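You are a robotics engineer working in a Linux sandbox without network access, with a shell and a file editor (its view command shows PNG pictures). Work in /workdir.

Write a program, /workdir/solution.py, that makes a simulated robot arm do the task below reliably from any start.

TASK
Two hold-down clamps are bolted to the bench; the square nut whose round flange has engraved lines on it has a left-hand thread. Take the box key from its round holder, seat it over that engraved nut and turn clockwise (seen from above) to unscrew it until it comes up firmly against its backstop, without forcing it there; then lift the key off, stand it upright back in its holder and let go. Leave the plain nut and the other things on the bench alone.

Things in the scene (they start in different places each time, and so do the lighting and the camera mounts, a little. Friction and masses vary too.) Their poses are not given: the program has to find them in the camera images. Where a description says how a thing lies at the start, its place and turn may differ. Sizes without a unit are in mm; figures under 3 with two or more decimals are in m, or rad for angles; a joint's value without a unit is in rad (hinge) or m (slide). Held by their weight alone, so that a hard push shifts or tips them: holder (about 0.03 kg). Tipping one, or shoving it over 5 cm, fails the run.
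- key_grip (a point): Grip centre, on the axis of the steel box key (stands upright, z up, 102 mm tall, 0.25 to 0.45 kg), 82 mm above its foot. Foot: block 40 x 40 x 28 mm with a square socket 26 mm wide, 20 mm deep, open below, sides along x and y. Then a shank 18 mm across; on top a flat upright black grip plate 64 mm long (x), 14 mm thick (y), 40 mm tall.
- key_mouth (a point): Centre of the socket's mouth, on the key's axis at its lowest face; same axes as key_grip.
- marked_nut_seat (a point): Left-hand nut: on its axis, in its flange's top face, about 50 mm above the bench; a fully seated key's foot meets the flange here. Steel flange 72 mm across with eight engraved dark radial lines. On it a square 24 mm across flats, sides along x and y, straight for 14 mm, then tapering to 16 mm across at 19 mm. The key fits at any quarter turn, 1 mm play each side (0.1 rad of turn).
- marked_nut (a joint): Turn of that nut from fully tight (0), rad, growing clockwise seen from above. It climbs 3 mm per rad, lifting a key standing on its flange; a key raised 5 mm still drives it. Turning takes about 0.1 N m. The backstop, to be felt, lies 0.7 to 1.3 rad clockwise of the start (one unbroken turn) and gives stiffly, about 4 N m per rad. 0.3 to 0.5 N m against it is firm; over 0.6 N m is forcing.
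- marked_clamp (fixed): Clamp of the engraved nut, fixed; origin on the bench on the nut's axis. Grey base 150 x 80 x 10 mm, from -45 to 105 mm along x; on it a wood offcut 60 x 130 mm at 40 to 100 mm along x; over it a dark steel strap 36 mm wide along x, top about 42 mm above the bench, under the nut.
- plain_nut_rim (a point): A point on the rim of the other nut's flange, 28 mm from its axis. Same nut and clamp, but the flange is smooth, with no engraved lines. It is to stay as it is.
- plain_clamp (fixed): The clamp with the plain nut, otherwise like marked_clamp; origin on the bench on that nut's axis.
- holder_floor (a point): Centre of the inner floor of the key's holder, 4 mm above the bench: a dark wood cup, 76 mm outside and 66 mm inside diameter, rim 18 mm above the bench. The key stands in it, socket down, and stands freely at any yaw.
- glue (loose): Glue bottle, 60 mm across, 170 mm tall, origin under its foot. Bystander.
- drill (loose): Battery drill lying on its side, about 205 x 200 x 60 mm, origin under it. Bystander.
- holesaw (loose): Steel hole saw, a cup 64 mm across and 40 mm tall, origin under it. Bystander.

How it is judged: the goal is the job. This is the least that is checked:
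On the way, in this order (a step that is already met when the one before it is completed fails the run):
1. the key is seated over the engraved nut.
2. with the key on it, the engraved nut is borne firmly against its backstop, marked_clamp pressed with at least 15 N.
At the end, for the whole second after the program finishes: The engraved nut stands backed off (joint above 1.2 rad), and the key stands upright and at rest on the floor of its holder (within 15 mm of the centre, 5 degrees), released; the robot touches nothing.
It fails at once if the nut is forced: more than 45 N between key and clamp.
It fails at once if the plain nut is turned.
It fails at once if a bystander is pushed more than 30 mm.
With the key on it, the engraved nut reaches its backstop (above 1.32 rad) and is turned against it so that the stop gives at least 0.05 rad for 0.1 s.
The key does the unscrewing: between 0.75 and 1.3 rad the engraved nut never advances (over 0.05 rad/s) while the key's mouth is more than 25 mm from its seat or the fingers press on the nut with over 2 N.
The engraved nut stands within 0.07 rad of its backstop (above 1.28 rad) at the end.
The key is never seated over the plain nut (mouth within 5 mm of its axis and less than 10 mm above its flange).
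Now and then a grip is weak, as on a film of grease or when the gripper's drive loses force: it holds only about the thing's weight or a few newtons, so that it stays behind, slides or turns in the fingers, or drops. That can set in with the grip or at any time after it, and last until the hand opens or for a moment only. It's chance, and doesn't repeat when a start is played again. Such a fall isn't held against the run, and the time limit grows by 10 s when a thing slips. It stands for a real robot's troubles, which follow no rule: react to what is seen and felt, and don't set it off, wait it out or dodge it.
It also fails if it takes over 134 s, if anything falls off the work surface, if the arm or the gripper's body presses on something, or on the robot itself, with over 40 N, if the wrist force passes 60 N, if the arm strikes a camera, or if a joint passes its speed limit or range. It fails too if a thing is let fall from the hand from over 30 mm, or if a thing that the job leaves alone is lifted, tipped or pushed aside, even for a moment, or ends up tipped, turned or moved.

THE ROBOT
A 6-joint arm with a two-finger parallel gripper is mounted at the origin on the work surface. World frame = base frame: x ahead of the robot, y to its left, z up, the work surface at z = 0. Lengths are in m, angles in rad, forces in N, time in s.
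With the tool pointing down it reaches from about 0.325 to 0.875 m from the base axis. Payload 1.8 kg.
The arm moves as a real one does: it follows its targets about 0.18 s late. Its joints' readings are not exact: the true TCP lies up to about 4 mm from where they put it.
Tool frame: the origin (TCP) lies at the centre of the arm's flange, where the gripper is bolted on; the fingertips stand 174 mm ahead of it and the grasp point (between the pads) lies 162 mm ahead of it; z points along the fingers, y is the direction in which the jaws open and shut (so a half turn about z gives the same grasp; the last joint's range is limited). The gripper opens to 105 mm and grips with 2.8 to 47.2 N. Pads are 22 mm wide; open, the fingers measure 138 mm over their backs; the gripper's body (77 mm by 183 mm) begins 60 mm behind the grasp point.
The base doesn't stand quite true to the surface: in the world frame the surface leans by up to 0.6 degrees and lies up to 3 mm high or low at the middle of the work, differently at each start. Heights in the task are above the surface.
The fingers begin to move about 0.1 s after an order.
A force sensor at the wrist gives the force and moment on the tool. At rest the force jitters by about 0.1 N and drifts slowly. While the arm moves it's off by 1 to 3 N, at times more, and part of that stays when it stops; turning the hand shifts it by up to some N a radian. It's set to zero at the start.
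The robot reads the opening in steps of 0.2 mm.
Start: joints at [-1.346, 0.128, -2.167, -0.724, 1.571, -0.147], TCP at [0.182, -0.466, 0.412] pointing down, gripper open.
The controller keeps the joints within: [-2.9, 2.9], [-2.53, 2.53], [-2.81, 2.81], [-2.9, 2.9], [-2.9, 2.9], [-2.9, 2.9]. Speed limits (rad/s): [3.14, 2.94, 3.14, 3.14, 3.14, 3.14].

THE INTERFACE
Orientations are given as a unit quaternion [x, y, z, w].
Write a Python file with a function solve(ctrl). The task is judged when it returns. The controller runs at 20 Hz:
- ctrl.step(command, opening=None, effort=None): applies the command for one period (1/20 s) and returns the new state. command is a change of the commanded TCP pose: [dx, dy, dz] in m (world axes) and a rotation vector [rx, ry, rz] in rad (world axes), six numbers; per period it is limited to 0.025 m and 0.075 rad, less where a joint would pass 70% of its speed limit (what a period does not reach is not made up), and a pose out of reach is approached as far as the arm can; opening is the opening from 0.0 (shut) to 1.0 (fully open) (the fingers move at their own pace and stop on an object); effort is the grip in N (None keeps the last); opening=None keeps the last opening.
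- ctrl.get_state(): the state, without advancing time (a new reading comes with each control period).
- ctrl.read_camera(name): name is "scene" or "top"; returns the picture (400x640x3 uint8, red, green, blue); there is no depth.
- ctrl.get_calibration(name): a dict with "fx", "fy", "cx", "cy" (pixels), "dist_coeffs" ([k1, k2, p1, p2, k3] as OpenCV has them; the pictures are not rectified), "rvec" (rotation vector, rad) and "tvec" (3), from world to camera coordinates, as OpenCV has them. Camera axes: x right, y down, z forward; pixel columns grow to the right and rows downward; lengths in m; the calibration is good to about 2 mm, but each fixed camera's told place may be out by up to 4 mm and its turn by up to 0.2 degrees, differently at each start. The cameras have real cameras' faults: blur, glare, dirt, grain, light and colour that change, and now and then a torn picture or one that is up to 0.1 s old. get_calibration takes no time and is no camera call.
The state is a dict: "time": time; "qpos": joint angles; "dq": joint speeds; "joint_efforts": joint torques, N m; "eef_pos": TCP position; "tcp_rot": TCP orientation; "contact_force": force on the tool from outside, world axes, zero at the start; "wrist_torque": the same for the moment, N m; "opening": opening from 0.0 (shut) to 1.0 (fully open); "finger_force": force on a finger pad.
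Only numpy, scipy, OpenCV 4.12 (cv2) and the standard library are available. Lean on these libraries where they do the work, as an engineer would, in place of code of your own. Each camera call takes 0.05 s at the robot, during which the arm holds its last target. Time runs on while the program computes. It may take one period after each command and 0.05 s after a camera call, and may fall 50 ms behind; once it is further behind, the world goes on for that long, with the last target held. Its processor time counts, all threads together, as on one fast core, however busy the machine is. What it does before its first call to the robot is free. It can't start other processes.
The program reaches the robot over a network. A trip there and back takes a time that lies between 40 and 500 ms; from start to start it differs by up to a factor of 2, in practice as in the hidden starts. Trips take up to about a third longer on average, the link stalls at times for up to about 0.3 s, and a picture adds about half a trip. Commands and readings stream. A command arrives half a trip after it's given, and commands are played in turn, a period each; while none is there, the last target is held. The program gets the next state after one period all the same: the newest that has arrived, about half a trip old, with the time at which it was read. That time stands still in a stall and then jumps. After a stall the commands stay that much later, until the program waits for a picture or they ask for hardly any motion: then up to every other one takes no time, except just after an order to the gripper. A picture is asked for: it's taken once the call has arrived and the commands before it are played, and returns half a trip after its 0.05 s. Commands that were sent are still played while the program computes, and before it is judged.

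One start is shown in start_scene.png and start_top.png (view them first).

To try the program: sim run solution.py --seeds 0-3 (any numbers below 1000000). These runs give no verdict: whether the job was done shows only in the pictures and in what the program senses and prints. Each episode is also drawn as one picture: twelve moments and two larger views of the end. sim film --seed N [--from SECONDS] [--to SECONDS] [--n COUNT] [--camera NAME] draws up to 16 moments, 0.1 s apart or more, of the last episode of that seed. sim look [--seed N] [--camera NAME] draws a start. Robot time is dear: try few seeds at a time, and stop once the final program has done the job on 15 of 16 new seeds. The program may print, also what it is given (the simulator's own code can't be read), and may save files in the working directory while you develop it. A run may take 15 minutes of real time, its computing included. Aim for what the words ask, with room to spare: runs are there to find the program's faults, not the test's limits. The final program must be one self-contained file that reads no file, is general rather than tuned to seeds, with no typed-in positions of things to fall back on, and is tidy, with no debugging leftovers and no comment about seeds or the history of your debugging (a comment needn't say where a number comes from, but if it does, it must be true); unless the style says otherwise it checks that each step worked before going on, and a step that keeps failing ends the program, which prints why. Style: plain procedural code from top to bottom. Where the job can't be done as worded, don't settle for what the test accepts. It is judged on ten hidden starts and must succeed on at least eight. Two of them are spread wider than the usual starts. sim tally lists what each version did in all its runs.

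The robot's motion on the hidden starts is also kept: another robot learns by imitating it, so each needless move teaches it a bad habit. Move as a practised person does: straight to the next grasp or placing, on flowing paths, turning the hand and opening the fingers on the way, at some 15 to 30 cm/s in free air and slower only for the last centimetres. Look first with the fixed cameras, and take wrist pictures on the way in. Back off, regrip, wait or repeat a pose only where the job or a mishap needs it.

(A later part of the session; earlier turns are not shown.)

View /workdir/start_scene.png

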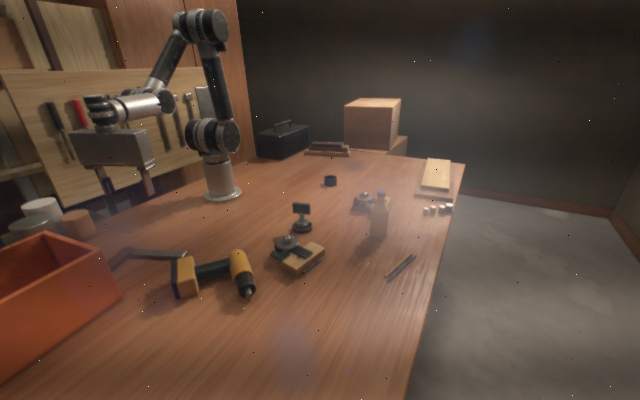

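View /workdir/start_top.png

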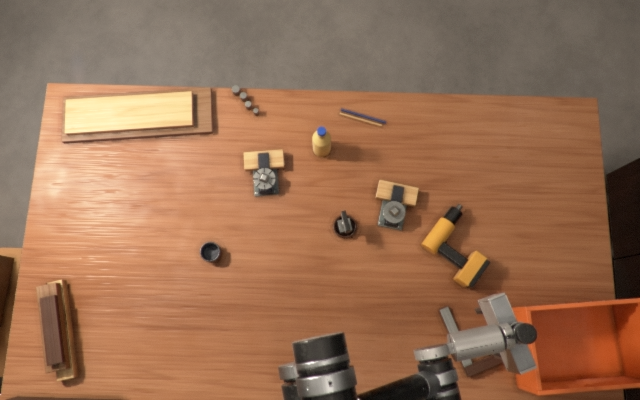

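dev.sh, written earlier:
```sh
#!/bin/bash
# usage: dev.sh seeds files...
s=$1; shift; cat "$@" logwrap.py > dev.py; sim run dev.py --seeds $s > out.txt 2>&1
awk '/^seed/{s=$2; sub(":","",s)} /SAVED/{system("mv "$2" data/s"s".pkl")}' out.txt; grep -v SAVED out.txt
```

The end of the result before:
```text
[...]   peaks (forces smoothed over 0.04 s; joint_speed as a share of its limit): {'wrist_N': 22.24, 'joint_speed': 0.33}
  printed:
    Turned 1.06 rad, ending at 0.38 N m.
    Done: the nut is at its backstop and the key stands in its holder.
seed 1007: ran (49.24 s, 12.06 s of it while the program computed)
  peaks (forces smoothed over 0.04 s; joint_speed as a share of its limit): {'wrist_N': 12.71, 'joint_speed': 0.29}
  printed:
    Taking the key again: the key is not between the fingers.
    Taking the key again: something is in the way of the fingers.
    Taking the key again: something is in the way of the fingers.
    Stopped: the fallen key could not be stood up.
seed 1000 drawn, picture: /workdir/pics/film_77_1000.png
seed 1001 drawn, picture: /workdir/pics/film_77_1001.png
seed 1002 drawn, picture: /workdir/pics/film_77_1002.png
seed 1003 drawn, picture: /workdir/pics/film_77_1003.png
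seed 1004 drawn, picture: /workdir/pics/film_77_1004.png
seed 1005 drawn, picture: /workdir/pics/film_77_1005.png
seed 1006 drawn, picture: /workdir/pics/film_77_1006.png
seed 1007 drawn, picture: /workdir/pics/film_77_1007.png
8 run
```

```bash
cd /workdir; f=$(sim film --seed 1007 --from 7 --to 10 --n 12 --camera scene| awk '{print $2}'); cp $f b.png
```

View /workdir/pics/film_77_1007.png

View /workdir/b.png

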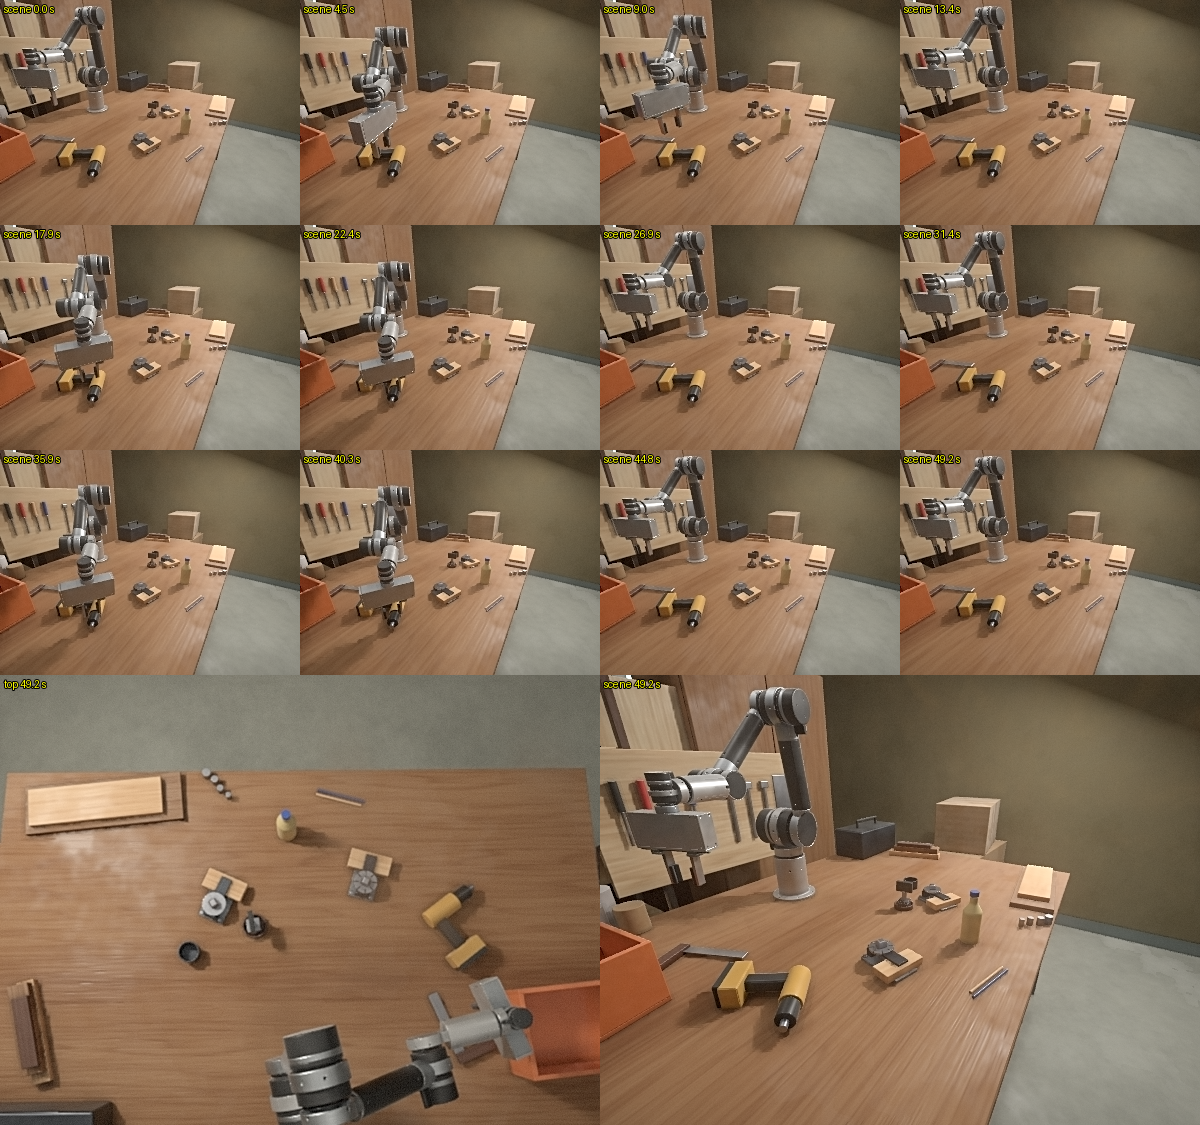

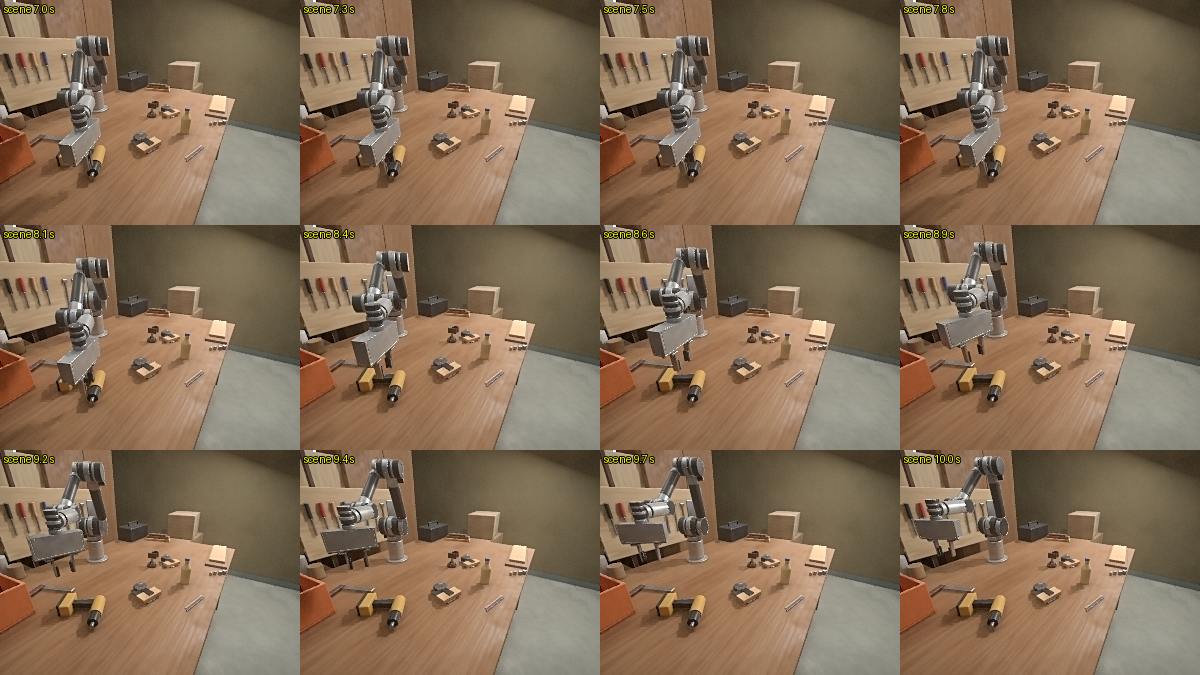

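```bash
cd /workdir; ./dev.sh 1007 g2.py >/dev/null; ./dev.sh 200-229 g2.py | grep -c ran
cat > tk.py <<'E'
import sys;a=sys.argv[1:];sys.argv=['','no'];exec(open('tp.py').read());rows=[]
for sd in a:
    c=C(sd);top,side=look(c,'top'),look(c,'scene');cl=search(top, clamp_model, np.arange(32) * np.pi / 16, 3);r=[]
    for p in search(top, key_in_holder_model, np.arange(8) * np.pi / 8, 5, taken=cl[:2]):
        n=best(match(top,key_in_holder_model,p,2))[0]
        with contextlib.redirect_stdout(io.StringIO()): g,ps=rate_as_key([top,side],p)
        w=window(top,holder_model(ps[0]),4);e=cost(top,placed(SAW,p+[.3,0,0]),w)[0]-cost(top,key_in_holder_model(ps[0]),w)[0]
        r.append([n,g,e,p[1]])
    rows.append((sd,np.array(r)))
pickle.dump(rows,open('rows.pkl','wb'))
E
OPENBLAS_NUM_THREADS=1 python3 tk.py 1007 $(seq 0 23) $(seq 115 127) $(seq 145 158) $(seq 200 229); python3 - <<'E'
import pickle,numpy as np
np.set_printoptions(precision=2,suppress=True,linewidth=160)
R=pickle.load(open('rows.pkl','rb'));print(R[0][1])
K=[];O=[];idx=[]
for sd,r in R:
    i=np.argmax(np.where(abs(r[:,3])<.2,r[:,0]*4+r[:,1],-9));K.append(r[i]);O.append(np.delete(r,i,0));idx.append(i)
K=np.array(K);print(np.bincount(idx),'key min',K.min(0),'pct5',np.percentile(K,5,axis=0),'others max',np.vstack(O).max(0))
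for w in([0,1,0],[2,1,0],[3,1,0],[4,1,0],[0,1,.5],[0,1,1],[2,1,.5],[1.5,1,.3]):
    k=K[:,:3]@w;o=np.array([(x[:,:3]@w).max() for x in O]);m=k-o;j=np.argsort(m)[:4];print(w,m[j],[R[i][0] for i in j],k.min().round(2),o.max().round(2))
A=np.vstack(O);print(A[A[:,1]>.45])
E
```

```text
30
[[ 0.77 -0.28  1.59  0.32]
 [ 0.58  0.12  1.01 -0.47]
 [ 0.55  0.62  0.71 -0.53]
 [ 0.53  0.75  0.94 -0.03]
 [ 0.43  0.05  0.27 -0.31]]
[49 31  1  1] key min [ 0.53  0.64  0.73 -0.14] pct5 [ 0.65  0.97  1.33 -0.11] others max [0.82 1.12 2.4  0.52]
[0, 1, 0] [0.14 0.22 0.34 0.36] ['1007', '228', '0', '147'] 0.64 1.12
[2, 1, 0] [0.09 0.22 0.82 0.83] ['1007', '228', '221', '0'] 1.71 1.89
[3, 1, 0] [0.07 0.22 0.83 0.87] ['1007', '228', '0', '150'] 2.24 2.67
[4, 1, 0] [0.05 0.15 0.75 0.83] ['1007', '228', '150', '0'] 2.77 3.45
[0, 1, 0.5] [0.1  0.26 0.66 0.71] ['228', '1007', '149', '0'] 1.01 1.85
[0, 1, 1] [-0.36  0.38  0.75  0.76] ['228', '1007', '149', '150'] 1.37 2.61
[2, 1, 0.5] [-0.1   0.21  0.75  0.81] ['228', '1007', '150', '0'] 2.07 3.03
[1.5, 1, 0.3] [0.18 0.18 0.82 0.91] ['1007', '228', '0', '150'] 1.66 2.18
[[ 0.55  0.62  0.71 -0.53]
 [ 0.52  0.49  0.64  0.11]
 [ 0.51  0.47  1.31 -0.56]
 [ 0.37  0.64  0.76 -0.4 ]
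 [ 0.35  0.53  0.79 -0.41]
 [ 0.46  0.66  1.48 -0.49]
 [ 0.4   0.5   0.34  0.52]
 [ 0.49  0.49  1.2  -0.53]
 [ 0.37  0.69  0.99  0.08]
 [ 0.5   0.52  0.67 -0.49]
 [ 0.46  0.51  0.63 -0.54]
 [ 0.36  0.57  0.65 -0.41]
 [ 0.27  0.92  0.89 -0.18]
 [ 0.5   0.5   1.31 -0.47]
 [ 0.44  0.65  1.1  -0.52]
 [ 0.49  0.52  0.91 -0.5 ]
 [ 0.32  0.83  0.89 -0.09]
 [ 0.49  0.47  0.66 -0.46]
 [ 0.54  0.54  1.26 -0.44]
 [ 0.39  0.86  1.06 -0.41]
 [ 0.37  0.55  0.82 -0.03]
 [ 0.46  0.53  0.74 -0.58]
 [ 0.44  0.71  0.93 -0.5 ]
 [ 0.39  0.64  0.88 -0.41]
 [ 0.47  0.61  0.87 -0.46]
 [ 0.38  0.99  1.36  0.02]
 [ 0.45  0.53  0.42 -0.49]
 [ 0.49  0.63  0.82 -0.57]
 [ 0.57  0.5   1.44 -0.58]
 [ 0.46  0.53  0.56 -0.44]
 [ 0.38  1.09  1.21  0.08]
 [ 0.46  0.47  0.7   0.03]
 [ 0.53  0.62  1.24 -0.51]
 [ 0.47  0.55  1.06 -0.55]
 [ 0.49  0.54  0.75 -0.57]
 [ 0.54  0.53  0.87 -0.45]
 [ 0.45  0.52  0.83 -0.51]
 [ 0.43  0.52  0.42 -0.06]
 [ 0.49  0.46  1.01 -0.59]
 [ 0.47  0.57  0.64 -0.48]
 [ 0.53  0.48  1.02 -0.46]
 [ 0.49  0.54  0.76 -0.54]
 [ 0.52  0.52  0.66 -0.49]
 [ 0.55  0.56  1.45 -0.53]
 [ 0.48  0.56  0.82 -0.54]
 [ 0.38  1.05  1.2   0.04]
 [ 0.32  0.46  0.85 -0.52]
 [ 0.54  0.45  0.93 -0.45]
 [ 0.42  0.48  0.71 -0.1 ]
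 [ 0.46  0.53  0.97 -0.5 ]
 [ 0.46  0.51  0.93 -0.56]
 [ 0.38  0.79  1.04  0.01]
 [ 0.57  0.61  1.07 -0.53]
 [ 0.35  1.04  1.35  0.11]
 [ 0.3   0.9   0.94 -0.18]
 [ 0.37  0.85  1.25  0.01]
 [ 0.5   0.69  0.63 -0.51]
 [ 0.44  0.65  0.61  0.  ]
 [ 0.49  0.52  0.38 -0.13]
 [ 0.5   0.54  0.99 -0.51]
 [ 0.46  0.6   1.01 -0.54]
 [ 0.36  0.66  0.94  0.01]
 [ 0.35  0.53  0.82 -0.41]
 [ 0.39  0.76  0.81 -0.41]
 [ 0.49  0.53  0.77 -0.49]
 [ 0.44  0.61  0.81 -0.53]
 [ 0.55  0.47  0.98 -0.43]
 [ 0.48  0.56  0.56 -0.51]
 [ 0.51  0.47  0.93 -0.47]
 [ 0.56  0.55  0.89 -0.47]
 [ 0.42  0.5   1.04 -0.5 ]
 [ 0.43  0.5   0.61 -0.48]
 [ 0.48  0.59  0.61 -0.49]
 [ 0.36  0.93  1.34  0.1 ]
 [ 0.46  0.66  0.93 -0.49]
 [ 0.39  0.7   0.82 -0.41]
 [ 0.39  0.47  0.86 -0.46]
 [ 0.38  0.56  1.05 -0.56]
 [ 0.32  0.82  0.91 -0.1 ]
 [ 0.48  0.55  0.95 -0.54]
 [ 0.38  1.12  1.45  0.06]
 [ 0.49  0.55  0.93 -0.53]
 [ 0.48  0.47  0.74 -0.56]
 [ 0.47  0.49  0.79 -0.47]
 [ 0.56  0.76  0.87 -0.49]
 [ 0.51  0.47  0.98 -0.45]
 [ 0.49  0.5   1.2  -0.48]
 [ 0.39  0.85  0.94 -0.01]
 [ 0.43  0.62  0.84 -0.55]
 [ 0.42  0.98  1.39  0.01]
 [ 0.36  0.6   0.77 -0.4 ]
 [ 0.45  0.61  0.7  -0.52]
 [ 0.35  0.7   0.95 -0.41]
 [ 0.52  0.46  0.94 -0.48]
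 [ 0.45  0.56  0.85 -0.58]
 [ 0.45  0.77  1.21 -0.46]
 [ 0.43  0.47  0.66 -0.42]
 [ 0.4   0.6   0.9  -0.42]
 [ 0.46  0.59  1.23 -0.57]
 [ 0.39  0.73  0.9   0.07]]
```

```bash
cd /workdir; cat > tc.py <<'E'
import sys;a=sys.argv[1:];sys.argv=['','no'];exec(open('tp.py').read());R=[]
for sd in a:
    c=C(sd);top,side=look(c,'top'),look(c,'scene');cl=search(top, clamp_model, np.arange(32) * np.pi / 16, 4);im=top['image'].astype('u1');im=cv2.resize(im,None,fx=2.5,fy=2.5,interpolation=cv2.INTER_CUBIC)
    print(sd,np.array(cl),[best(match(top,clamp_model,p,2))[0] for p in cl])
    for i,p in enumerate(cl): cv2.putText(im,'c%d'%i,(project(top,np.r_[p[:2],.03])[0]*2.5+[25,0]).astype(int),0,.6,(0,255,0),2)
    for i,p in enumerate(search(top, key_in_holder_model, np.arange(8) * np.pi / 8, 5)):
        cv2.putText(im,'k%d'%i,(project(top,np.r_[p[:2],.03])[0]*2.5+[25,20]).astype(int),0,.6,(0,255,255),2);print(p,best(match(top,key_in_holder_model,p,2))[0],end=' ');rate_as_key([top,side],p)
    R.append(np.hstack([im[250:800,400:1350],cv2.resize(side['image'][160:285,220:420].astype('u1'),(880,550),interpolation=cv2.INTER_CUBIC)]))
cv2.imwrite('a.png',np.vstack(R)[...,::-1])
E
python3 tc.py 1007 228
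```

View /workdir/a.png

```text
1007 [[ 0.582 -0.211  6.087]
 [ 0.449  0.124  4.32 ]
 [ 0.515  0.25   5.89 ]
 [ 0.37   0.329  4.32 ]] [np.float32(0.8358005), np.float32(0.6251955), np.float32(0.65141904), np.float32(0.5901448)]
[0.37  0.322 2.749] 0.7686064 DBG key -0.28
[0.452 0.13  0.393] 0.7488313 DBG key 0.88
[ 0.423 -0.469  0.785] 0.57865274 DBG key 0.12
[ 0.551 -0.533  2.356] 0.5502282 DBG key 0.62
[ 0.726 -0.03   1.178] 0.5292818 DBG key 0.75
228 [[ 0.654  0.304  6.087]
 [ 0.477 -0.108  2.16 ]
 [ 0.58  -0.214  0.196]
 [ 0.394 -0.431  1.374]] [np.float32(0.8332937), np.float32(0.6051821), np.float32(0.6473821), np.float32(0.581934)]
[0.401 0.377 2.356] 0.7803779 DBG key -0.50
[ 0.474 -0.114  0.393] 0.7194951 DBG key 1.94
[0.701 0.117 1.571] 0.532026 DBG key 0.64
[ 0.544 -0.47   1.963] 0.51462805 DBG key 0.35
[ 0.382 -0.437  1.571] 0.5351637 DBG key 0.42
```

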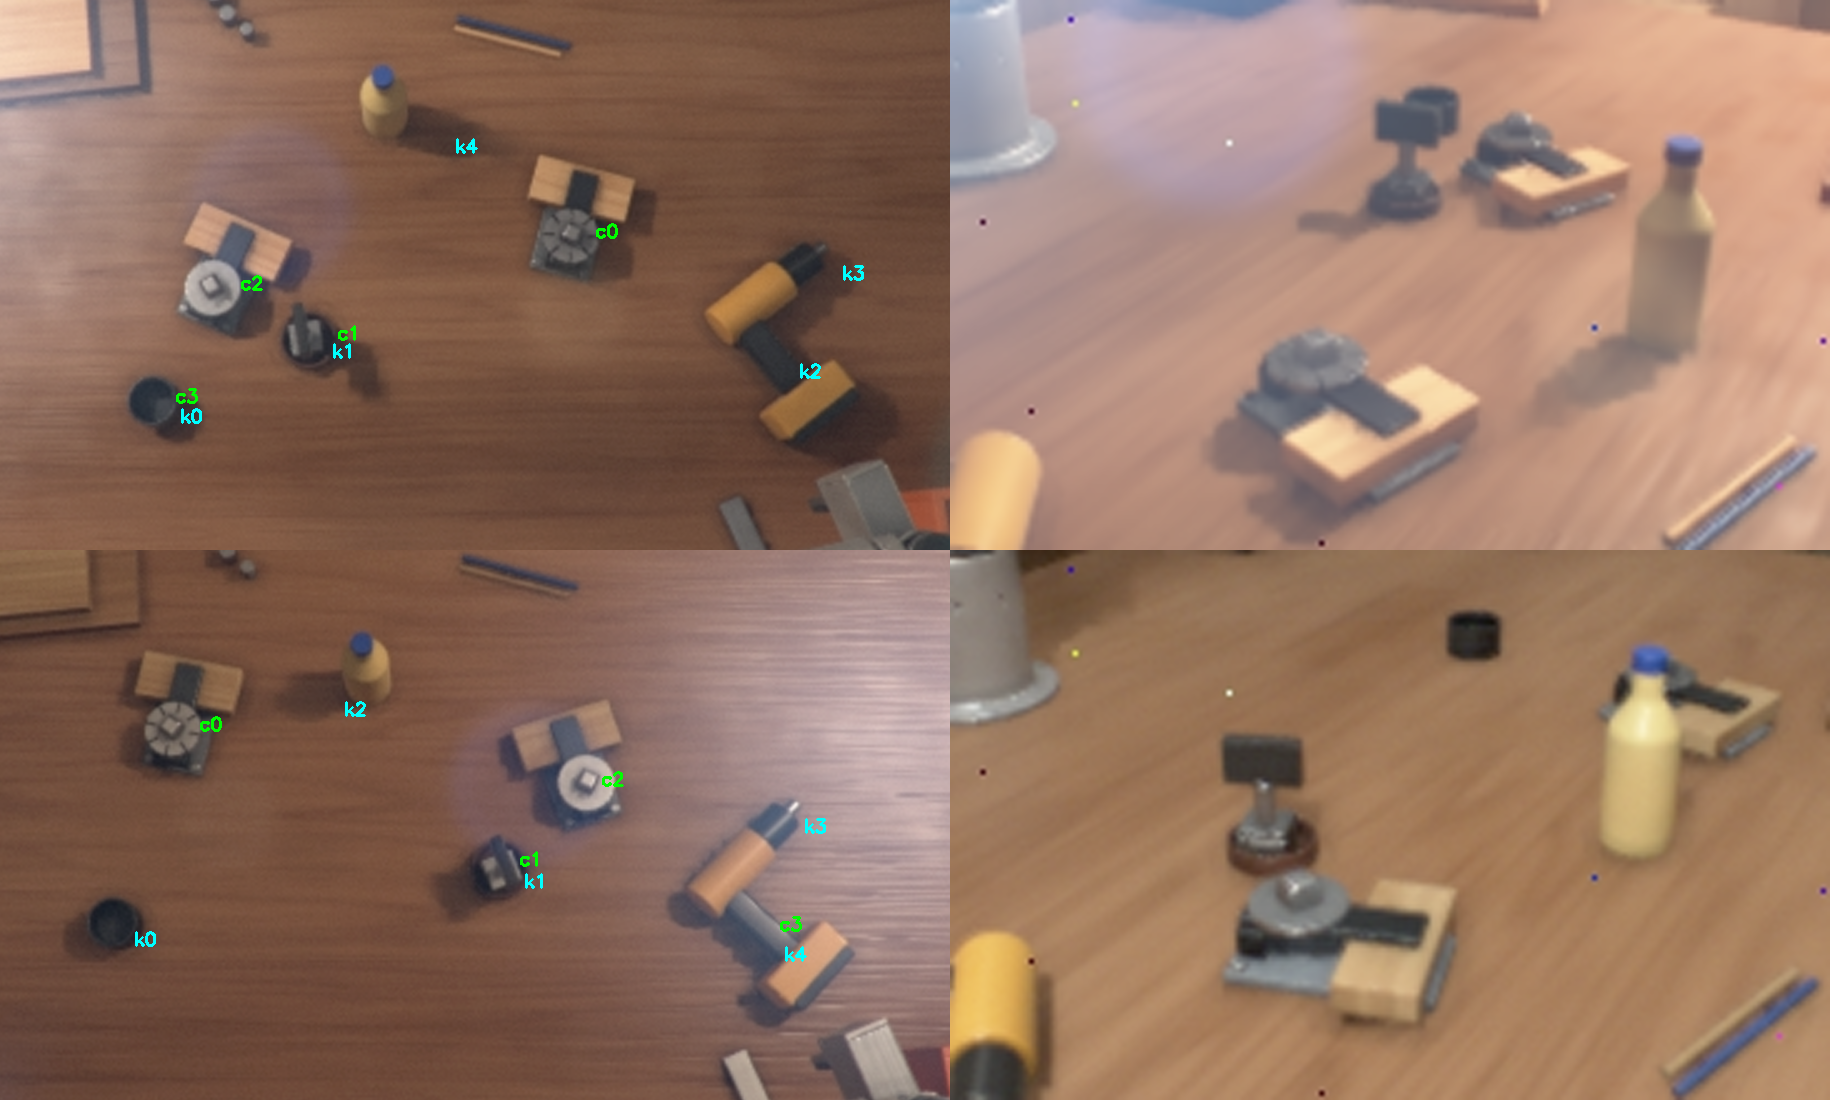

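```bash
cd /workdir && cat full.py
```

```bash
cd /workdir && cat tp.py ed.py tk.py; ls data | wc -l; nproc
```

```text
"""Back the engraved left-hand nut off to its backstop with the box key, then put the key away.

The fixed cameras find the key and the nut by fitting drawn models to the pictures. Their offset
from the arm is measured by touch when the key is taken; seat, backstop and holder floor are felt.
A weak grip is renewed where the key stands; a dropped key is found again and stood up if need be.
"""
from types import SimpleNamespace

import cv2
import numpy as np
from numpy.lib.stride_tricks import sliding_window_view
from numpy.linalg import norm
from scipy.spatial.transform import Rotation

MM = 0.001
PERIOD = 0.05

FLOOR_Z = 4 * MM            # heights above the bench
RIM_Z = 18 * MM
FLANGE_Z = 51 * MM
NUT_TOP_Z = 70 * MM
CARRY_Z = 92 * MM           # of the key's foot

KEY_GRIP = 82 * MM          # from the key's foot to its grip centre
KEY_SHANK = 45 * MM         # and to the middle of its shank
KEY_WEIGHT = 3.5            # N, until it has been weighed
PLATE = 14 * MM
FALLEN = [(1.72, 0.0), (1.2, 0.0), (1.4, 0.8), (1.4, -0.8), (1.38, 1.57)]       # its likely (tilt, roll)

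HAND_LENGTH = 162 * MM      # from the TCP to the grasp point
INNER_REACH = 0.35          # of the arm, low over the bench
FULL_WIDTH = 105 * MM
OPEN_WIDTH = 48 * MM
GRIP_FORCE = 40.0
SHANK_SLANT = 1.27          # of the fingers to the shank, so that they fit between foot and plate
SIDE_STIFFNESS = 3.4 / MM   # N per m, at the foot of the held key

FREE_TURN = 0.74            # cannot force the backstop, even at its nearest
LONGEST_TURN = 1.7          # to the furthest backstop, with the key's play and the stop's give
CLIMB = 3 * MM              # of the nut, per rad
STOP_STIFFNESS = 3.2        # N m per rad, backstop and hand together
FIRM = 0.39                 # N m

# Rough colours, used only to search; the fine fit solves for each face's colour.
BENCH, WOOD, STEEL, GREY = (150, 98, 62), (205, 155, 90), (130, 122, 112), (72, 70, 64)
BLACK, DARK_WOOD = (48, 44, 40), (40, 25, 20)


class Failure(Exception):
    """The job cannot go on."""


class Slip(Exception):
    """The key is not held properly and has to be taken again."""


def limited(vector, length):
    return vector * min(1.0, length / (norm(vector) + 1e-12))


def nearest(angle, to, period):
    return angle + period * np.round((to - angle) / period)


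def heading(yaw):
    return np.array([np.cos(yaw), np.sin(yaw)])


def azimuth(place):
    return np.arctan2(place[1], place[0])


def best(scored):
    return max(scored, key=lambda item: item[0])


# ---------------------------------------------------------------- models
# A model is a list of convex faces (colour, corners) in drawing order. Sizes are typed in mm.
# A thing's pose is (x, y, yaw).

def rectangle(x0, x1, half_y, z):
    return np.array([[x0, -half_y, z], [x1, -half_y, z], [x1, half_y, z], [x0, half_y, z]]) * MM


def circle(radius, z):
    return np.c_[radius * heading(np.arange(32) * np.pi / 16).T, np.full(32, z)] * MM


def frustum(colour, low, high):
    sides = [np.array([low[i - 1], low[i], high[i], high[i - 1]]) for i in range(4)]
    return [(colour, face) for face in sides + [low[::-1], high]]


def box(colour, x0, x1, half_y, z0, z1):
    return frustum(colour, rectangle(x0, x1, half_y, z0), rectangle(x0, x1, half_y, z1))


def cylinder(colour, radius, z0, z1):
    return [(colour, np.vstack([circle(radius, z0), circle(radius, z1)])), (colour, circle(radius, z1))]


FOOT = box(STEEL, -20, 20, 20, 0, 28)
KEY = FOOT + cylinder(GREY, 9, 28, 62) + box(BLACK, -32, 32, 7, 62, 102)
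HOLDER = cylinder(DARK_WOOD, 38, 0, 18) + [(DARK_WOOD, circle(33, 18))]
SAW = cylinder(BLACK, 32, 0, 40) + [(BLACK, circle(28, 40))]
CLAMP = (box(GREY, -45, 105, 40, 0, 10) + box(BLACK, -42, -26, 22, 10, 34) + box(WOOD, 40, 100, 65, 10, 34)
         + box(BLACK, -40, 88, 18, 34, 42) + cylinder(STEEL, 36, 46, 50))
SQUARE = box(GREY, -12, 12, 12, 50, 64) + frustum(STEEL, rectangle(-12, 12, 12, 64), rectangle(-8, 8, 8, 69))


def placed(faces, pose, z=0.0):
    matrix = Rotation.from_euler("z", pose[2]).as_matrix()
    return [(colour, points @ matrix.T + [pose[0], pose[1], z]) for colour, points in faces]


def clamp_model(pose):
    return placed(CLAMP + cylinder(STEEL, 13, 50, 68), pose)


def holder_model(place):
    return placed(HOLDER, np.r_[place[:2], 0])


def key_rotation(pose):
    """The key's pose is followed by a tilt and a roll if it has fallen over."""
    return Rotation.from_euler("ZXZ", np.r_[pose, 0, 0][2:5]).as_matrix()


def shank_height(pose):
    """Height of the shank's middle above the lowest corner of the foot."""
    return np.max(([0, 0, KEY_SHANK] - np.vstack([points for _, points in FOOT])) @ key_rotation(pose)[2])


def key_model(pose, base_z):
    """The key with its foot on a height and the middle of its shank at a pose."""
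    matrix, middle = key_rotation(pose), np.r_[pose[:2], base_z + shank_height(pose)]
    return [(colour, (points - [0, 0, KEY_SHANK]) @ matrix.T + middle) for colour, points in KEY]


def key_in_holder_model(pose):
    """The key's pose may be followed by the holder's offset from it."""
    return holder_model(pose[:2] + (pose[3:] if len(pose) > 3 else 0)) + placed(KEY, pose, FLOOR_Z)


# ---------------------------------------------------------------- matching models to pictures

def features(image):
    """Warmth of colour and brightness, as logarithms so that the lighting only offsets them."""
    log = np.log(image.astype(np.float32) + 15)
    return np.dstack([1.5 * (log[..., 0] - log[..., 2]), log[..., 1]])


def look(ctrl, name, count=1):
    """A camera's calibration together with its picture."""
    cam = dict(ctrl.get_calibration(name))
    cam["R"] = Rotation.from_rotvec(cam["rvec"]).as_matrix()
    cam["image"] = np.mean([ctrl.read_camera(name) for _ in range(count)], axis=0, dtype=np.float32)
    cam["features"] = features(cam["image"])
    root = np.sqrt(cam["image"] + 20)
    cam["tones"] = root - 0.6 * root.mean(2, keepdims=True)     # shadows change brightness more than hue
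    return cam


def project(cam, points):
    local = np.atleast_2d(points) @ cam["R"].T + cam["tvec"]
    xy = local[:, :2] / local[:, 2:]
    r2 = np.square(xy).sum(1, keepdims=True)
    k1, k2 = cam["dist_coeffs"][:2]
    return xy * (1 + k1 * r2 + k2 * r2 ** 2) * [cam["fx"], cam["fy"]] + [cam["cx"], cam["cy"]]


def back_project(cam, pixel, z):
    """Roughly (without the lens distortion) where a pixel's ray meets a height."""
    ray = cam["R"].T @ [(pixel[0] - cam["cx"]) / cam["fx"], (pixel[1] - cam["cy"]) / cam["fy"], 1]
    eye = -cam["R"].T @ cam["tvec"]
    return (eye + ray * (z - eye[2]) / ray[2])[:2]


def shifted(cam, pose, shift):
    """The pose moved over the bench so that its image moves by so many pixels."""
    pixel = project(cam, np.r_[pose[:2], 30 * MM])[0]
    return np.r_[back_project(cam, pixel + shift, 30 * MM), pose[2:]]


def sample(image, pixels):
    return cv2.remap(image, np.float32(pixels)[None], None, cv2.INTER_CUBIC, borderMode=cv2.BORDER_REPLICATE)[0]


def window(cam, faces, margin):
    """Corners of the part of the picture in which the faces lie."""
    pixels = project(cam, np.vstack([points for _, points in faces]))
    size = np.array(cam["image"].shape[1::-1])
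    low = np.clip(pixels.min(0) - margin, 0, size - 2).astype(int)
    return low, np.clip(pixels.max(0) + margin + 2, low + 2, size).astype(int)


def crop(image, low, high):
    return image[low[1]:high[1], low[0]:high[0]]


def coverage(cam, faces, low, high, fine):
    """Share of each pixel that the background (layer 0) and each face take up."""
    width, height = high - low
    labels = np.zeros((height * fine, width * fine), np.uint8)
    pixels = (project(cam, np.vstack([points for _, points in faces])) - low + 0.5) * fine - 0.5
    ends = np.cumsum([len(points) for _, points in faces])
    for label, polygon in enumerate(np.split(np.round(pixels * 16).astype(np.int32), ends[:-1]), 1):
        if len(polygon) > 4 or cv2.contourArea(polygon, oriented=True) < 0:     # faces the camera
            cv2.fillConvexPoly(labels, cv2.convexHull(polygon), label, shift=4)
    layers = len(faces) + 1
    cell = (np.arange(height * fine)[:, None] // fine * width + np.arange(width * fine) // fine) * layers
    counts = np.bincount((cell + labels).ravel(), minlength=height * width * layers)
    return cv2.GaussianBlur(np.float32(counts.reshape(height, width, layers)) / fine ** 2, (3, 3), 0.6)


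def outline(cam, faces, corners):
    return 1 - coverage(cam, faces, *corners, 3)[..., 0]


def match(cam, model, pose, radius):
    """Peaks (score, pose) of the correlation with the roughly coloured model, within radius pixels."""
    faces = model(pose)
    low, high = window(cam, faces, 4)
    start, end = window(cam, faces, 4 + radius)
    drawn = coverage(cam, faces, low, high, 2) @ np.float32([BENCH] + [colour for colour, _ in faces])
    scores = cv2.matchTemplate(crop(cam["features"], start, end), features(drawn), cv2.TM_CCOEFF_NORMED)
    peaks = np.argwhere((scores == cv2.dilate(scores, np.ones((15, 15)))) & (scores >= min(0.3, scores.max())))
    return [(scores[row, column], shifted(cam, pose, start - low + (column, row))) for row, column in peaks]


def search(cam, model, yaws, count, taken=()):
    """Rough poses of the best separate matches within the arm's reach, away from the places taken."""
    middle = back_project(cam, (cam["cx"], cam["cy"]), 0.0)
    peaks = [peak for yaw in yaws[::2] for peak in match(cam, model, np.r_[middle, yaw], 180)]
    places = []
    for _, pose in sorted(peaks, key=lambda item: -item[0]):
        if len(places) == count:
            break
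        if 0.3 < norm(pose[:2]) < 0.9 and all(norm(pose[:2] - other[:2]) > 0.06 for other in [*places, *taken]):
            places.append(pose[:2])
    return [best(peak for yaw in yaws for peak in match(cam, model, np.r_[place, yaw], 6))[1] for place in places]


def misfit(cam, faces, low, high, radius=0):
    """What is left of the picture when each face has the colour that suits it best.

    The axes are pixel, shift down, shift right and colour, for shifts of up to radius pixels.
    """
    shares = coverage(cam, faces, low, high, 3 if radius else 6)
    v, u = np.mgrid[-1:1:shares.shape[0] * 1j, -1:1:shares.shape[1] * 1j]
    basis = np.dstack([shares, shares[..., 0] * u, shares[..., 0] * v]).reshape(u.size, -1)
    inverse = np.linalg.solve(basis.T @ basis + 1e-3 * np.eye(basis.shape[1]), basis.T)
    patch = cv2.getRectSubPix(cam["tones"], (high - low + 2 * radius).tolist(), ((low + high - 1) / 2).tolist())
    seen = sliding_window_view(patch, u.shape, axis=(0, 1)).reshape(-1, u.size).T
    left = seen - np.float32(basis) @ (np.float32(inverse) @ seen)
    return left.reshape(u.size, 2 * radius + 1, 2 * radius + 1, 3)


def cost(cam, faces, corners, radius=0):
    """Logarithm of the least squared misfit over the shifts, and that shift."""
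    squares = np.square(misfit(cam, faces, *corners, radius)).sum(0).sum(2)
    row, column = np.unravel_index(squares.argmin(), squares.shape)
    return np.log(squares.min() + 1e-6), np.array([column, row]) - radius


def fit(cams, model, pose, windows=None, last_steps=0.8 * MM):
    """Robust Gauss-Newton fit of a model's pose, probed in steps larger than the drawing's grain."""
    steps = np.array([0.8 * MM, 0.8 * MM, 0.025, last_steps, last_steps])[:len(pose)]
    windows = windows or [window(cam, model(pose), 3) for cam in cams]

    def residual(trial):
        left = np.vstack([misfit(cam, model(trial), *corners)[:, 0, 0] for cam, corners in zip(cams, windows)])
        return (left / (1 + np.square(left).sum(1, keepdims=True) / 0.3) ** 0.25).ravel()

    for _ in range(8):
        jacobian = np.array([residual(pose + probe) - residual(pose - probe) for probe in np.diag(steps)]).T / 2
        change = np.clip(np.linalg.lstsq(jacobian, -residual(pose), rcond=None)[0], -4, 4)
        pose = pose + change * steps
        if np.abs(change).max() < 0.15:
            break
    return pose


# ---------------------------------------------------------------- finding things

def engraving(top, pose):
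    """Strength of an eightfold pattern on a flange, and the direction of one dark line."""
    radius, angle = np.reshape(np.meshgrid(np.arange(22, 32, 1.5) * MM, np.arange(96) * np.pi / 48), (2, -1))
    ring = np.c_[(radius * heading(angle)).T + pose[:2], np.full(angle.size, FLANGE_Z)]
    grey = sample(top["image"], project(top, ring)).mean(1)
    wave = -np.mean(grey * np.exp(8j * angle))
    return abs(wave) / (grey.std() + 0.03 * grey.mean()), np.angle(wave) / 8


def find_nut(top, clamps):
    """Pose of the engraved nut's square, or None."""
    for rough in clamps:
        clamp = fit([top], clamp_model, rough)
        strength, line = engraving(top, clamp)
        print("DBG engr %.2f" % strength)
        if strength > 0.24:
            corners = window(top, placed(SQUARE, clamp), 2)
            squares = [np.r_[clamp[:2], line + way * np.pi / 8] for way in (1, -1)]    # flats face between lines
            return min(squares, key=lambda pose: cost(top, placed(CLAMP, clamp) + placed(SQUARE, pose), corners)[0])
    return None


def rate_as_key(cams, place):
    """How much better the key in its holder explains a place than the hole saw; its pose in each picture."""
    trials = [np.r_[place[:2], yaw] for yaw in np.arange(12) * np.pi / 12]
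    gains, poses = 0.0, []
    for cam in cams:
        corners = window(cam, placed(cylinder(BLACK, 38, 0, 106), place), 2)
        costs, shifts = zip(*[cost(cam, key_in_holder_model(trial), corners, 4) for trial in trials])
        gains += cost(cam, placed(SAW, place), corners, 4)[0] - np.array(costs)
        poses.append([shifted(cam, trial, shift) for trial, shift in zip(trials, shifts)])
    print("DBG key %.2f" % gains.max())
    return gains.max(), np.array(poses)[:, gains.argmax()]


def find_key_in_holder(top, side, places):
    """The key's pose, the holder's place and how far off the side camera sees them, or None."""
    gain, poses = best([(0.0, None)] + [rate_as_key([top, side], place) for place in places])
    if gain < 0.6:
        return None
    pose = fit([top], key_in_holder_model, np.r_[poses[0], 0, 0])
    key, offset = pose[:3], limited(pose[3:], 4.5 * MM)
    from_side = fit([side], lambda trial: key_in_holder_model(np.r_[trial, offset]), poses[1])
    print("DBG pose", pose, (from_side - key)[:2] * 1e3)
    return key, key[:2] + offset, limited((from_side - key)[:2], 20 * MM)


def bare_bench(cam, key):
    """Features of the picture with the key and its holder painted out."""
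    mask = np.zeros(cam["image"].shape[:2], np.uint8)
    corners = window(cam, key_in_holder_model(key), 2)
    crop(mask, *corners)[:] = outline(cam, key_in_holder_model(key), corners) > 0.01
    return features(cv2.inpaint(np.uint8(cam["image"]), cv2.dilate(mask, np.ones((5, 5))), 3, cv2.INPAINT_TELEA))


def survey(ctrl):
    """What is known about the job. Places are as the top camera sees them; the arm adds job.bias.
< truncated lines 343-532 >
...y_axis(arm, arm.pose)
    push = np.array([-load[4], load[3]]) / (HAND_LENGTH + KEY_GRIP)     # less noisy than the force
    if norm(push) < 1.0 + 0.5 * max(load[2], 0):                        # may be mere friction
        return axis
    centre = key_axis(arm, arm.log[-1].pose) + push / SIDE_STIFFNESS + limited(push, MM)
    return axis + limited(0.25 * (centre - axis), 0.6 * MM)


def bearing_point(arm, load):
    """Where, from the key's axis, its foot is being pushed up."""
    moment = np.array([-load[4], load[3]]) - (HAND_LENGTH + KEY_GRIP) * load[:2]
    return moment / max(load[2], 1.0) - arm.key_offset * heading(arm.pose[3])


def lower(arm, edge_z, floor_z):
    """Lower the key past an edge until it bears on something. Return its foot's height and the load."""
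    blocked = 0.0
    while arm.pose[2] - KEY_GRIP > floor_z - 25 * MM:
        commanded, reached = arm.pose[2] - KEY_GRIP, arm.log[-1].pose[2] - KEY_GRIP
        load = wrench(arm.log[-2:]) - arm.free
        if reached > edge_z and norm(load[:3]) < 3:
            arm.free = arm.free + 0.15 * load
        limit = 2.5 + 0.4 * norm(load[:2]) if reached < floor_z + 8 * MM else 12
        if load[2] > limit or blocked > 1.5:
            return reached, load
        # Readings are late: the speed and the lead over them bound how hard the key can land.
        travel = np.interp(commanded - floor_z, [-MM, 2 * MM], [2.4 * MM, 5.2 * MM]) * PERIOD / arm.delay
        travel = np.clip(commanded - min(reached, edge_z) + 7 * MM, 0, travel)
        blocked = blocked + PERIOD if travel < 0.05 * MM else 0.0
        arrived = norm((arm.log[-1].pose - arm.pose)[:3]) < 12 * MM
        axis = eased_axis(arm, load) if arrived else key_axis(arm, arm.pose)
        step(arm, hand_pose(arm, axis, commanded - travel, arm.pose[3]))
    raise Slip("the key does not bear on anything")


def feel_down(arm, z):
    """Lower the tilted hand slowly until it reaches a height or meets something. Return its height then."""
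    hold(arm, 1.3)
    if norm((arm.log[-1].pose - arm.pose)[:2]) > 6 * MM:
        raise Failure("the arm cannot reach the place")
    free = wrench(arm.log[-4:])
    while arm.pose[2] > z and wrench(arm.log[-2:])[2] - free[2] < 2.5:
        speed = np.interp(arm.pose[2] - z, [10 * MM, 24 * MM], [2.2 * MM, 6 * MM])
        step(arm, raised(arm.pose, -speed * PERIOD))
    if arm.pose[2] > z:
        move(arm, np.r_[arm.pose[:2], arm.log[-1].pose[2] + MM, arm.pose[3:]])
    return arm.pose[2]


# ---------------------------------------------------------------- the job

def close_fingers(arm, thickness):
    """Close gently on the key; return the readings taken meanwhile."""
    start = len(arm.log)
    for width in np.arange(arm.width - 6 * MM, thickness - 3 * MM, -1.3 * MM):
        arm.width = width
        step(arm, arm.pose)
    arm.width = 0
    if not hold(arm, 1.5, lambda now: now.pinch > 0.93 * GRIP_FORCE and now.width < thickness + 2 * MM):
        raise Slip("the fingers have no firm hold on the key")
    arm.weak = False
    return arm.log[start:]


def grasp(arm, job):
    """Take the standing key by its plate. The pad that touches first shows the cameras' error across it."""
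    yaw = job.key[2] if job.seated else nearest(job.key[2], azimuth(job.key), np.pi)
    arm.width, arm.key_offset = OPEN_WIDTH, 0.0
    target = hand_pose(arm, job.key[:2] + job.bias, job.key_z, yaw)
    if norm((target - arm.pose)[:2]) > 5 * MM:
        move(arm, raised(target, 60 * MM), target)
    else:
        move(arm, target)
    readings = close_fingers(arm, PLATE)
    first = next(i for i in range(18, len(readings)) if readings[i].pinch > 0.1)    # earlier ones show the approach
    arm.empty = wrench(readings[first - 9:first - 1])
    arm.free = arm.empty - [0, 0, KEY_WEIGHT, 0, 0, 0]
    nudges = [reading for reading in readings[first:] if reading.pinch < 3]
    if nudges and not job.seated:
        way = np.sign((wrench(nudges) - arm.empty)[3:5] @ heading(yaw))
        job.bias = job.bias + way * (readings[first].width - PLATE) / 2 * heading(yaw + np.pi / 2)
        print("DBG shift %.1f" % (way * (readings[first].width - PLATE) * 500))
    job.key = np.r_[target[:2] - job.bias, yaw]


def weigh(arm, job, still):
    """The moment of the key's weight, felt while it hung still, shows the cameras' error along the plate."""
    weight, yaw = wrench(still) - arm.empty, still[0].pose[3]
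    if -weight[2] > 1.5:
        arm.free = wrench(still)
        offset = weight[3:5] @ heading(yaw + np.pi / 2) / -weight[2]
        arm.key_offset = np.clip(0.85 * offset, -10 * MM, 10 * MM)
        job.bias = job.bias + arm.key_offset * heading(yaw)
        print("DBG weight %.1f off %.1f" % (weight[2], offset * 1e3), job.bias * 1e3, arm.delay)


def lift_to_nut(arm, job):
    """Lift the key, feel its weight and carry it over the nut, square with it."""
    clear = raised(arm.pose, 24 * MM)
    move(arm, clear, speed=0.04, until=lambda _: arm.weak)
    start = len(arm.log)
    hold(arm, 0.4)
    if arm.weak:
        hold(arm, 0.6)      # until the readings have caught up with the lift
        lower(arm, CARRY_Z, job.key_z)
        raise Slip("the grip went weak on lifting")
    yaw = nearest(job.nut[2], max(clear[3], azimuth(job.nut) - 0.45), np.pi / 2)    # the wrist needs room to turn
    try:
        carry(arm, hand_pose(arm, job.nut[:2] + job.bias, NUT_TOP_Z + 7 * MM, yaw))
    finally:
        weigh(arm, job, sorted(arm.log[start:], key=lambda reading: norm((reading.pose - clear)[:3]))[:8])


def seat(arm, job):
    """Lower the key onto the flange, edging towards the square if it lands on top of that."""
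    place, yaw = job.nut[:2] + job.bias, arm.pose[3]
    move(arm, hand_pose(arm, place, NUT_TOP_Z + 3 * MM, yaw))
    for _ in range(4):
        foot_z, load = lower(arm, NUT_TOP_Z, FLANGE_Z)
        print("DBG seat", arm.log[-1].time, "%.1f" % (foot_z * 1e3), load, (key_axis(arm, arm.pose) - place) * 1e3, bearing_point(arm, load) * 1e3)
        job.seated = foot_z < FLANGE_Z + 8 * MM
        if job.seated:
            job.key = np.r_[key_axis(arm, arm.pose) - job.bias, yaw]
            job.key_z = FLANGE_Z if arm.weak else foot_z        # a weakly held key may have slid
        if arm.weak:
            raise Slip("the grip went weak over the nut")
        if job.seated:
            return
        place = key_axis(arm, arm.pose) + limited(bearing_point(arm, load), 4 * MM)
        move(arm, at_height(arm.pose, foot_z + 5 * MM), hand_pose(arm, place, foot_z + 5 * MM, yaw))
        hold(arm, 1.5, lambda now: now.pose[2] - KEY_GRIP > foot_z + 2 * MM)
    print("The key will not go over the nut: putting it back to start afresh.")


def unscrew(arm, job):
    """Turn clockwise, briskly while the backstop cannot be near and then by feel, up to a firm torque."""
    foot_z = job.key_z + 4.5 * MM       # room for the nut to climb
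    move(arm, at_height(arm.pose, foot_z))
    rate, firm_since, deadline = 0.0, None, arm.log[-1].time + 30
    while not job.firm:
        reading = arm.log[-1]
        load = wrench(arm.log[-2:]) - arm.free
        if arm.weak:
            raise Slip("the grip went weak while turning")
        if job.turned > LONGEST_TURN or reading.time > deadline:
            break
        # Readings are late: never command more turn beyond them than the backstop could take.
        torque = reading.wrench[5] - arm.free[5]
        lead = nearest(reading.pose[3] - arm.pose[3], 0, 2 * np.pi)
        room = (FIRM - max(torque, 0.06)) / STOP_STIFFNESS + 0.01 - lead
        creep = np.clip(room / PERIOD, 0, 0.085 / arm.delay)
        brisk = min(0.7, np.sqrt(3.0 * max(FREE_TURN - job.turned, 0)))
        rate = min(max(creep, brisk), rate + 1.5 * PERIOD)
        axis, yaw = eased_axis(arm, load), arm.pose[3] - rate * PERIOD
        job.turned += rate * PERIOD
        job.key, job.key_z = np.r_[axis - job.bias, yaw + 0.1], job.key_z + CLIMB * rate * PERIOD
        foot_z += rate * PERIOD * (2 * CLIMB if load[2] > 8 else CLIMB / 3)
        step(arm, hand_pose(arm, axis, foot_z, yaw))
        firm_since = (firm_since or reading.time) if torque > FIRM - 0.04 else None
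        job.firm = firm_since is not None and reading.time - firm_since > 0.1
    print(f"Turned {job.turned:.2f} rad, ending at {load[5]:.2f} N m.")
    print("DBG firm", reading.time, "%.2f %.3f" % (job.turned, torque), (key_axis(arm, arm.pose) - job.nut[:2] - job.bias) * 1e3)
    move(arm, hand_pose(arm, key_axis(arm, arm.pose), foot_z, arm.pose[3] + 0.15))     # into the socket's play
    if arm.weak:
        raise Slip("the grip went weak at the backstop")


def stow(arm, job):
    """Lift the key clear, stand it in the holder and let go. Tell whether it is felt and seen to stand there."""
    place = job.holder + job.bias
    yaw = np.clip(arm.pose[3], azimuth(place) - 0.7, azimuth(place) + 0.7)      # the hand's body lies crosswise
    carry(arm, hand_pose(arm, place, RIM_Z + 3 * MM, yaw), raised(arm.pose, 12 * MM))
    for tries_left in (2, 1, 0):
        foot_z, load = lower(arm, RIM_Z, FLOOR_Z)
        print("DBG stow", arm.log[-1].time, "%.1f" % (foot_z * 1e3), load, arm.delay, bearing_point(arm, load) * 1e3)
        on_floor = foot_z < FLOOR_Z + 8 * MM
        if on_floor or arm.weak or not tries_left:
            break
        place = place - limited(bearing_point(arm, load), 4 * MM)       # away from the rim
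        move(arm, at_height(arm.pose, foot_z + 5 * MM), hand_pose(arm, place, foot_z + 5 * MM, yaw))
        hold(arm, 1.5, lambda now: now.pose[2] - KEY_GRIP > foot_z + 2 * MM)
    arm.width = OPEN_WIDTH
    move(arm, at_height(arm.pose, foot_z))
    move(arm, raised(arm.pose, 70 * MM))
    if not hold(arm, 1.5, lambda now: now.width > 2 * PLATE):
        raise Failure("the fingers do not open")
    side = mark_change(look_again(arm.ctrl, job, "scene"), job.holder)
    seen = best_outline([side], np.r_[job.holder, yaw], FLOOR_Z, 6 * MM)[0]
    print("DBG seen", seen)
    return on_floor and seen > 0


def stand_up(arm, job, top):
    """Take the fallen key by its shank, swing it upright and stand it on a clear part of the bench."""
    shank, to_plate, tilt = job.key[:2] + job.bias, job.key[2] - np.pi / 2, job.key[3]
    shank_z = max(shank_height(job.key), 18 * MM)       # the fingertips stay above the bench
    yaw, way, last_turn = nearest(to_plate + np.pi, azimuth(shank), 2 * np.pi), -1, 0.0
    if abs(yaw - azimuth(shank)) > 2.5:       # beyond the wrist's range: take it the other way round
        yaw, way, last_turn = nearest(to_plate, azimuth(shank), 2 * np.pi), 1, -1.95
    over = np.r_[shank, 80 * MM, yaw, way * (tilt - SHANK_SLANT)]
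    arm.width = 36 * MM
    move(arm, raised(over, 100 * MM), over)
    if feel_down(arm, shank_z) > shank_z + 10 * MM:
        raise Slip("something is in the way of the fingers")
    close_fingers(arm, 20 * MM)
    hold(arm, 0.4)
    if arm.weak:
        raise Slip("the grip on the shank is weak")

    place = clear_place(top, last_turn + np.pi * (way > 0))
    upright = np.r_[place, KEY_SHANK + 10 * MM, azimuth(place) + last_turn, -way * SHANK_SLANT]
    midway = np.r_[0.42 * heading(azimuth(place)), 0.19, upright[3], 0]
    move(arm, raised(over, 80 * MM), midway, raised(upright, 90 * MM), upright)
    feel_down(arm, KEY_SHANK - 8 * MM)
    print("DBG stood", arm.pose, arm.log[-1].time)
    move(arm, raised(arm.pose, 2 * MM))
    for width in np.arange(PLATE, 85 * MM, 3 * MM):
        arm.width = width
        step(arm, arm.pose)
    move(arm, raised(arm.pose, 120 * MM), midway)


def find_again(arm, job, home):
    """Clear the cameras' view and find the key, standing it up if it lies. Tell whether it is in its holder."""
    while True:
        arm.width = OPEN_WIDTH
        move(arm, np.r_[arm.pose[:2], max(arm.pose[2], 0.2), arm.pose[3:]], home)
        top, side = look_again(arm.ctrl, job, "top"), look_again(arm.ctrl, job, "scene")
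        job.holder = fit([top], holder_model, best(match(top, holder_model, job.holder, 18))[1])
        job.key, job.key_z = find_lost_key(top, side, job)
        hold(arm, 0.5)
        arm.pose = arm.log[-1].pose         # in case a command fell short at the edge of the arm's reach
        if len(job.key) == 3:
            break
        if job.stand_ups == 2:
            raise Failure("the fallen key could not be stood up")
        job.stand_ups += 1
        stand_up(arm, job, top)
    job.lost, job.seated = False, job.key_z == FLANGE_Z
    job.key[2] = nearest(job.key[2], azimuth(job.key) + 0.5, np.pi)     # the wrist needs room to turn
    found = find_key_in_holder(top, side, [job.key]) if norm(job.key[:2] - job.holder) < 30 * MM else None
    if found is not None:
        job.key, job.holder, job.key_z = found[0], found[1], FLOOR_Z
    print("DBG again", arm.log[-1].time, job.key, job.holder)
    return found is not None


def let_go(arm, job, since):
    """Open the hand after a slip, and judge whether the key can still be where it last stood."""
    arm.width = OPEN_WIDTH
    held = [now.pose for now in arm.log[since:] if now.pinch > 1 and abs(now.width - PLATE) < 2 * MM]
    job.lost |= not (held and norm(key_axis(arm, held[-1]) - job.key[:2] - job.bias) < 7 * MM
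                     and held[-1][2] - KEY_GRIP < job.key_z + 40 * MM)
    hold(arm, 1.5, lambda now: now.width > 2 * PLATE)


def do_job(arm):
    """Go through the steps, and after a slip take the key again and go on from where things stand."""
    home = arm.pose
    job = survey(arm.ctrl)
    for _ in range(6):
        since = len(arm.log)
        try:
            if job.lost and find_again(arm, job, home) and job.firm:
                return
            grasp(arm, job)
            if not job.seated and not job.firm:
                lift_to_nut(arm, job)
                seat(arm, job)
            if job.seated and not job.firm:
                unscrew(arm, job)
            if stow(arm, job) and job.firm:
                return
            if job.seated and not job.firm:
                raise Failure("the nut did not come up against its backstop")
            job.lost = True
        except Slip as reason:
            print(f"Taking the key again: {reason}.")
            print("DBG at", arm.log[-1].time)
            let_go(arm, job, since)
    raise Failure("the key was taken six times without finishing the job")


def solve(ctrl):
    cv2.setNumThreads(1)
    np.set_printoptions(precision=3, suppress=True)  # DBG
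    # empty and free are the wrist's readings with an empty hand and with the key hanging in it.
    arm = SimpleNamespace(ctrl=ctrl, pose=measured(ctrl.get_state()), width=FULL_WIDTH, log=[], delay=0.8,
                          key_offset=0.0, weak=False, empty=None, free=None)
    try:
        do_job(arm)
        print("Done: the nut is at its backstop and the key stands in its holder.")
    except Failure as reason:
        print(f"Stopped: {reason}.")
```

```text
import pickle,sys,time,io,contextlib
exec(open('full.py').read());cv2.setNumThreads(1);np.set_printoptions(precision=3,suppress=True,linewidth=150)
class C:
    def __init__(s,sd,i=0): s.d=pickle.load(open(f'data/s{sd}.pkl','rb'));s.i=i
    def get_calibration(s,n): return s.d['cal'][n]
    def read_camera(s,n): return s.d[n][s.i]
def over(cam,faces,h=30,z=5,im=None):
    lo,hi=window(cam,faces,4);m=(lo+hi)//2;lo=m-h;hi=m+h
    im=cv2.resize(crop(cam['image'] if im is None else np.dstack([im*255]*3),lo,hi),None,fx=z,fy=z,interpolation=cv2.INTER_CUBIC).clip(0,255).astype('u1')
    for c,p in faces:
        o=np.round(((project(cam,p)-lo+.5)*z-.5)*16).astype('i4')
        if len(o)>4 or cv2.contourArea(o,True)<0: cv2.polylines(im,[cv2.convexHull(o)],True,(0,255,0),1,cv2.LINE_8,4)
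    return im
R=[]
for sd in sys.argv[2:]:
    c=C(sd);t=time.process_time();o=io.StringIO()
    with contextlib.redirect_stdout(o): job=survey(c)
    print(sd,o.getvalue().replace('\n',' ').replace('DBG ',''),'%.2f'%(time.process_time()-t))
    if sys.argv[1]=='lost':
        for c.i in (-1,):
            top,side=look_again(c,job,'top'),look_again(c,job,'scene');job.holder=fit([top], holder_model, best(match(top, holder_model, job.holder, 18))[1]);t=time.process_time();p,rest=find_lost_key(top,side,job);f=key_model(p,rest);print(time.process_time()-t)
        R.append(np.vstack([over(top,f,z=4),over(side,f,z=4)]))
if R: cv2.imwrite('a.png',np.hstack(R)[...,::-1])
s=open('full.py').read()
def rep(a,b):
    global s
    assert s.count(a)==1,a
    s=s.replace(a,b)
def between(a,b,t):
    global s
    s=s[:s.index(a)]+t+s[s.index(b):]
def save(): open('full.py','w').write(s)
import sys;a=sys.argv[1:];sys.argv=['','no'];exec(open('tp.py').read());rows=[]
for sd in a:
    c=C(sd);top,side=look(c,'top'),look(c,'scene');cl=search(top, clamp_model, np.arange(32) * np.pi / 16, 3);r=[]
    for p in search(top, key_in_holder_model, np.arange(8) * np.pi / 8, 5, taken=cl[:2]):
        n=best(match(top,key_in_holder_model,p,2))[0]
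        with contextlib.redirect_stdout(io.StringIO()): g,ps=rate_as_key([top,side],p)
        w=window(top,holder_model(ps[0]),4);e=cost(top,placed(SAW,p+[.3,0,0]),w)[0]-cost(top,key_in_holder_model(ps[0]),w)[0]
        r.append([n,g,e,p[1]])
    rows.append((sd,np.array(r)))
pickle.dump(rows,open('rows.pkl','wb'))
104
4
```

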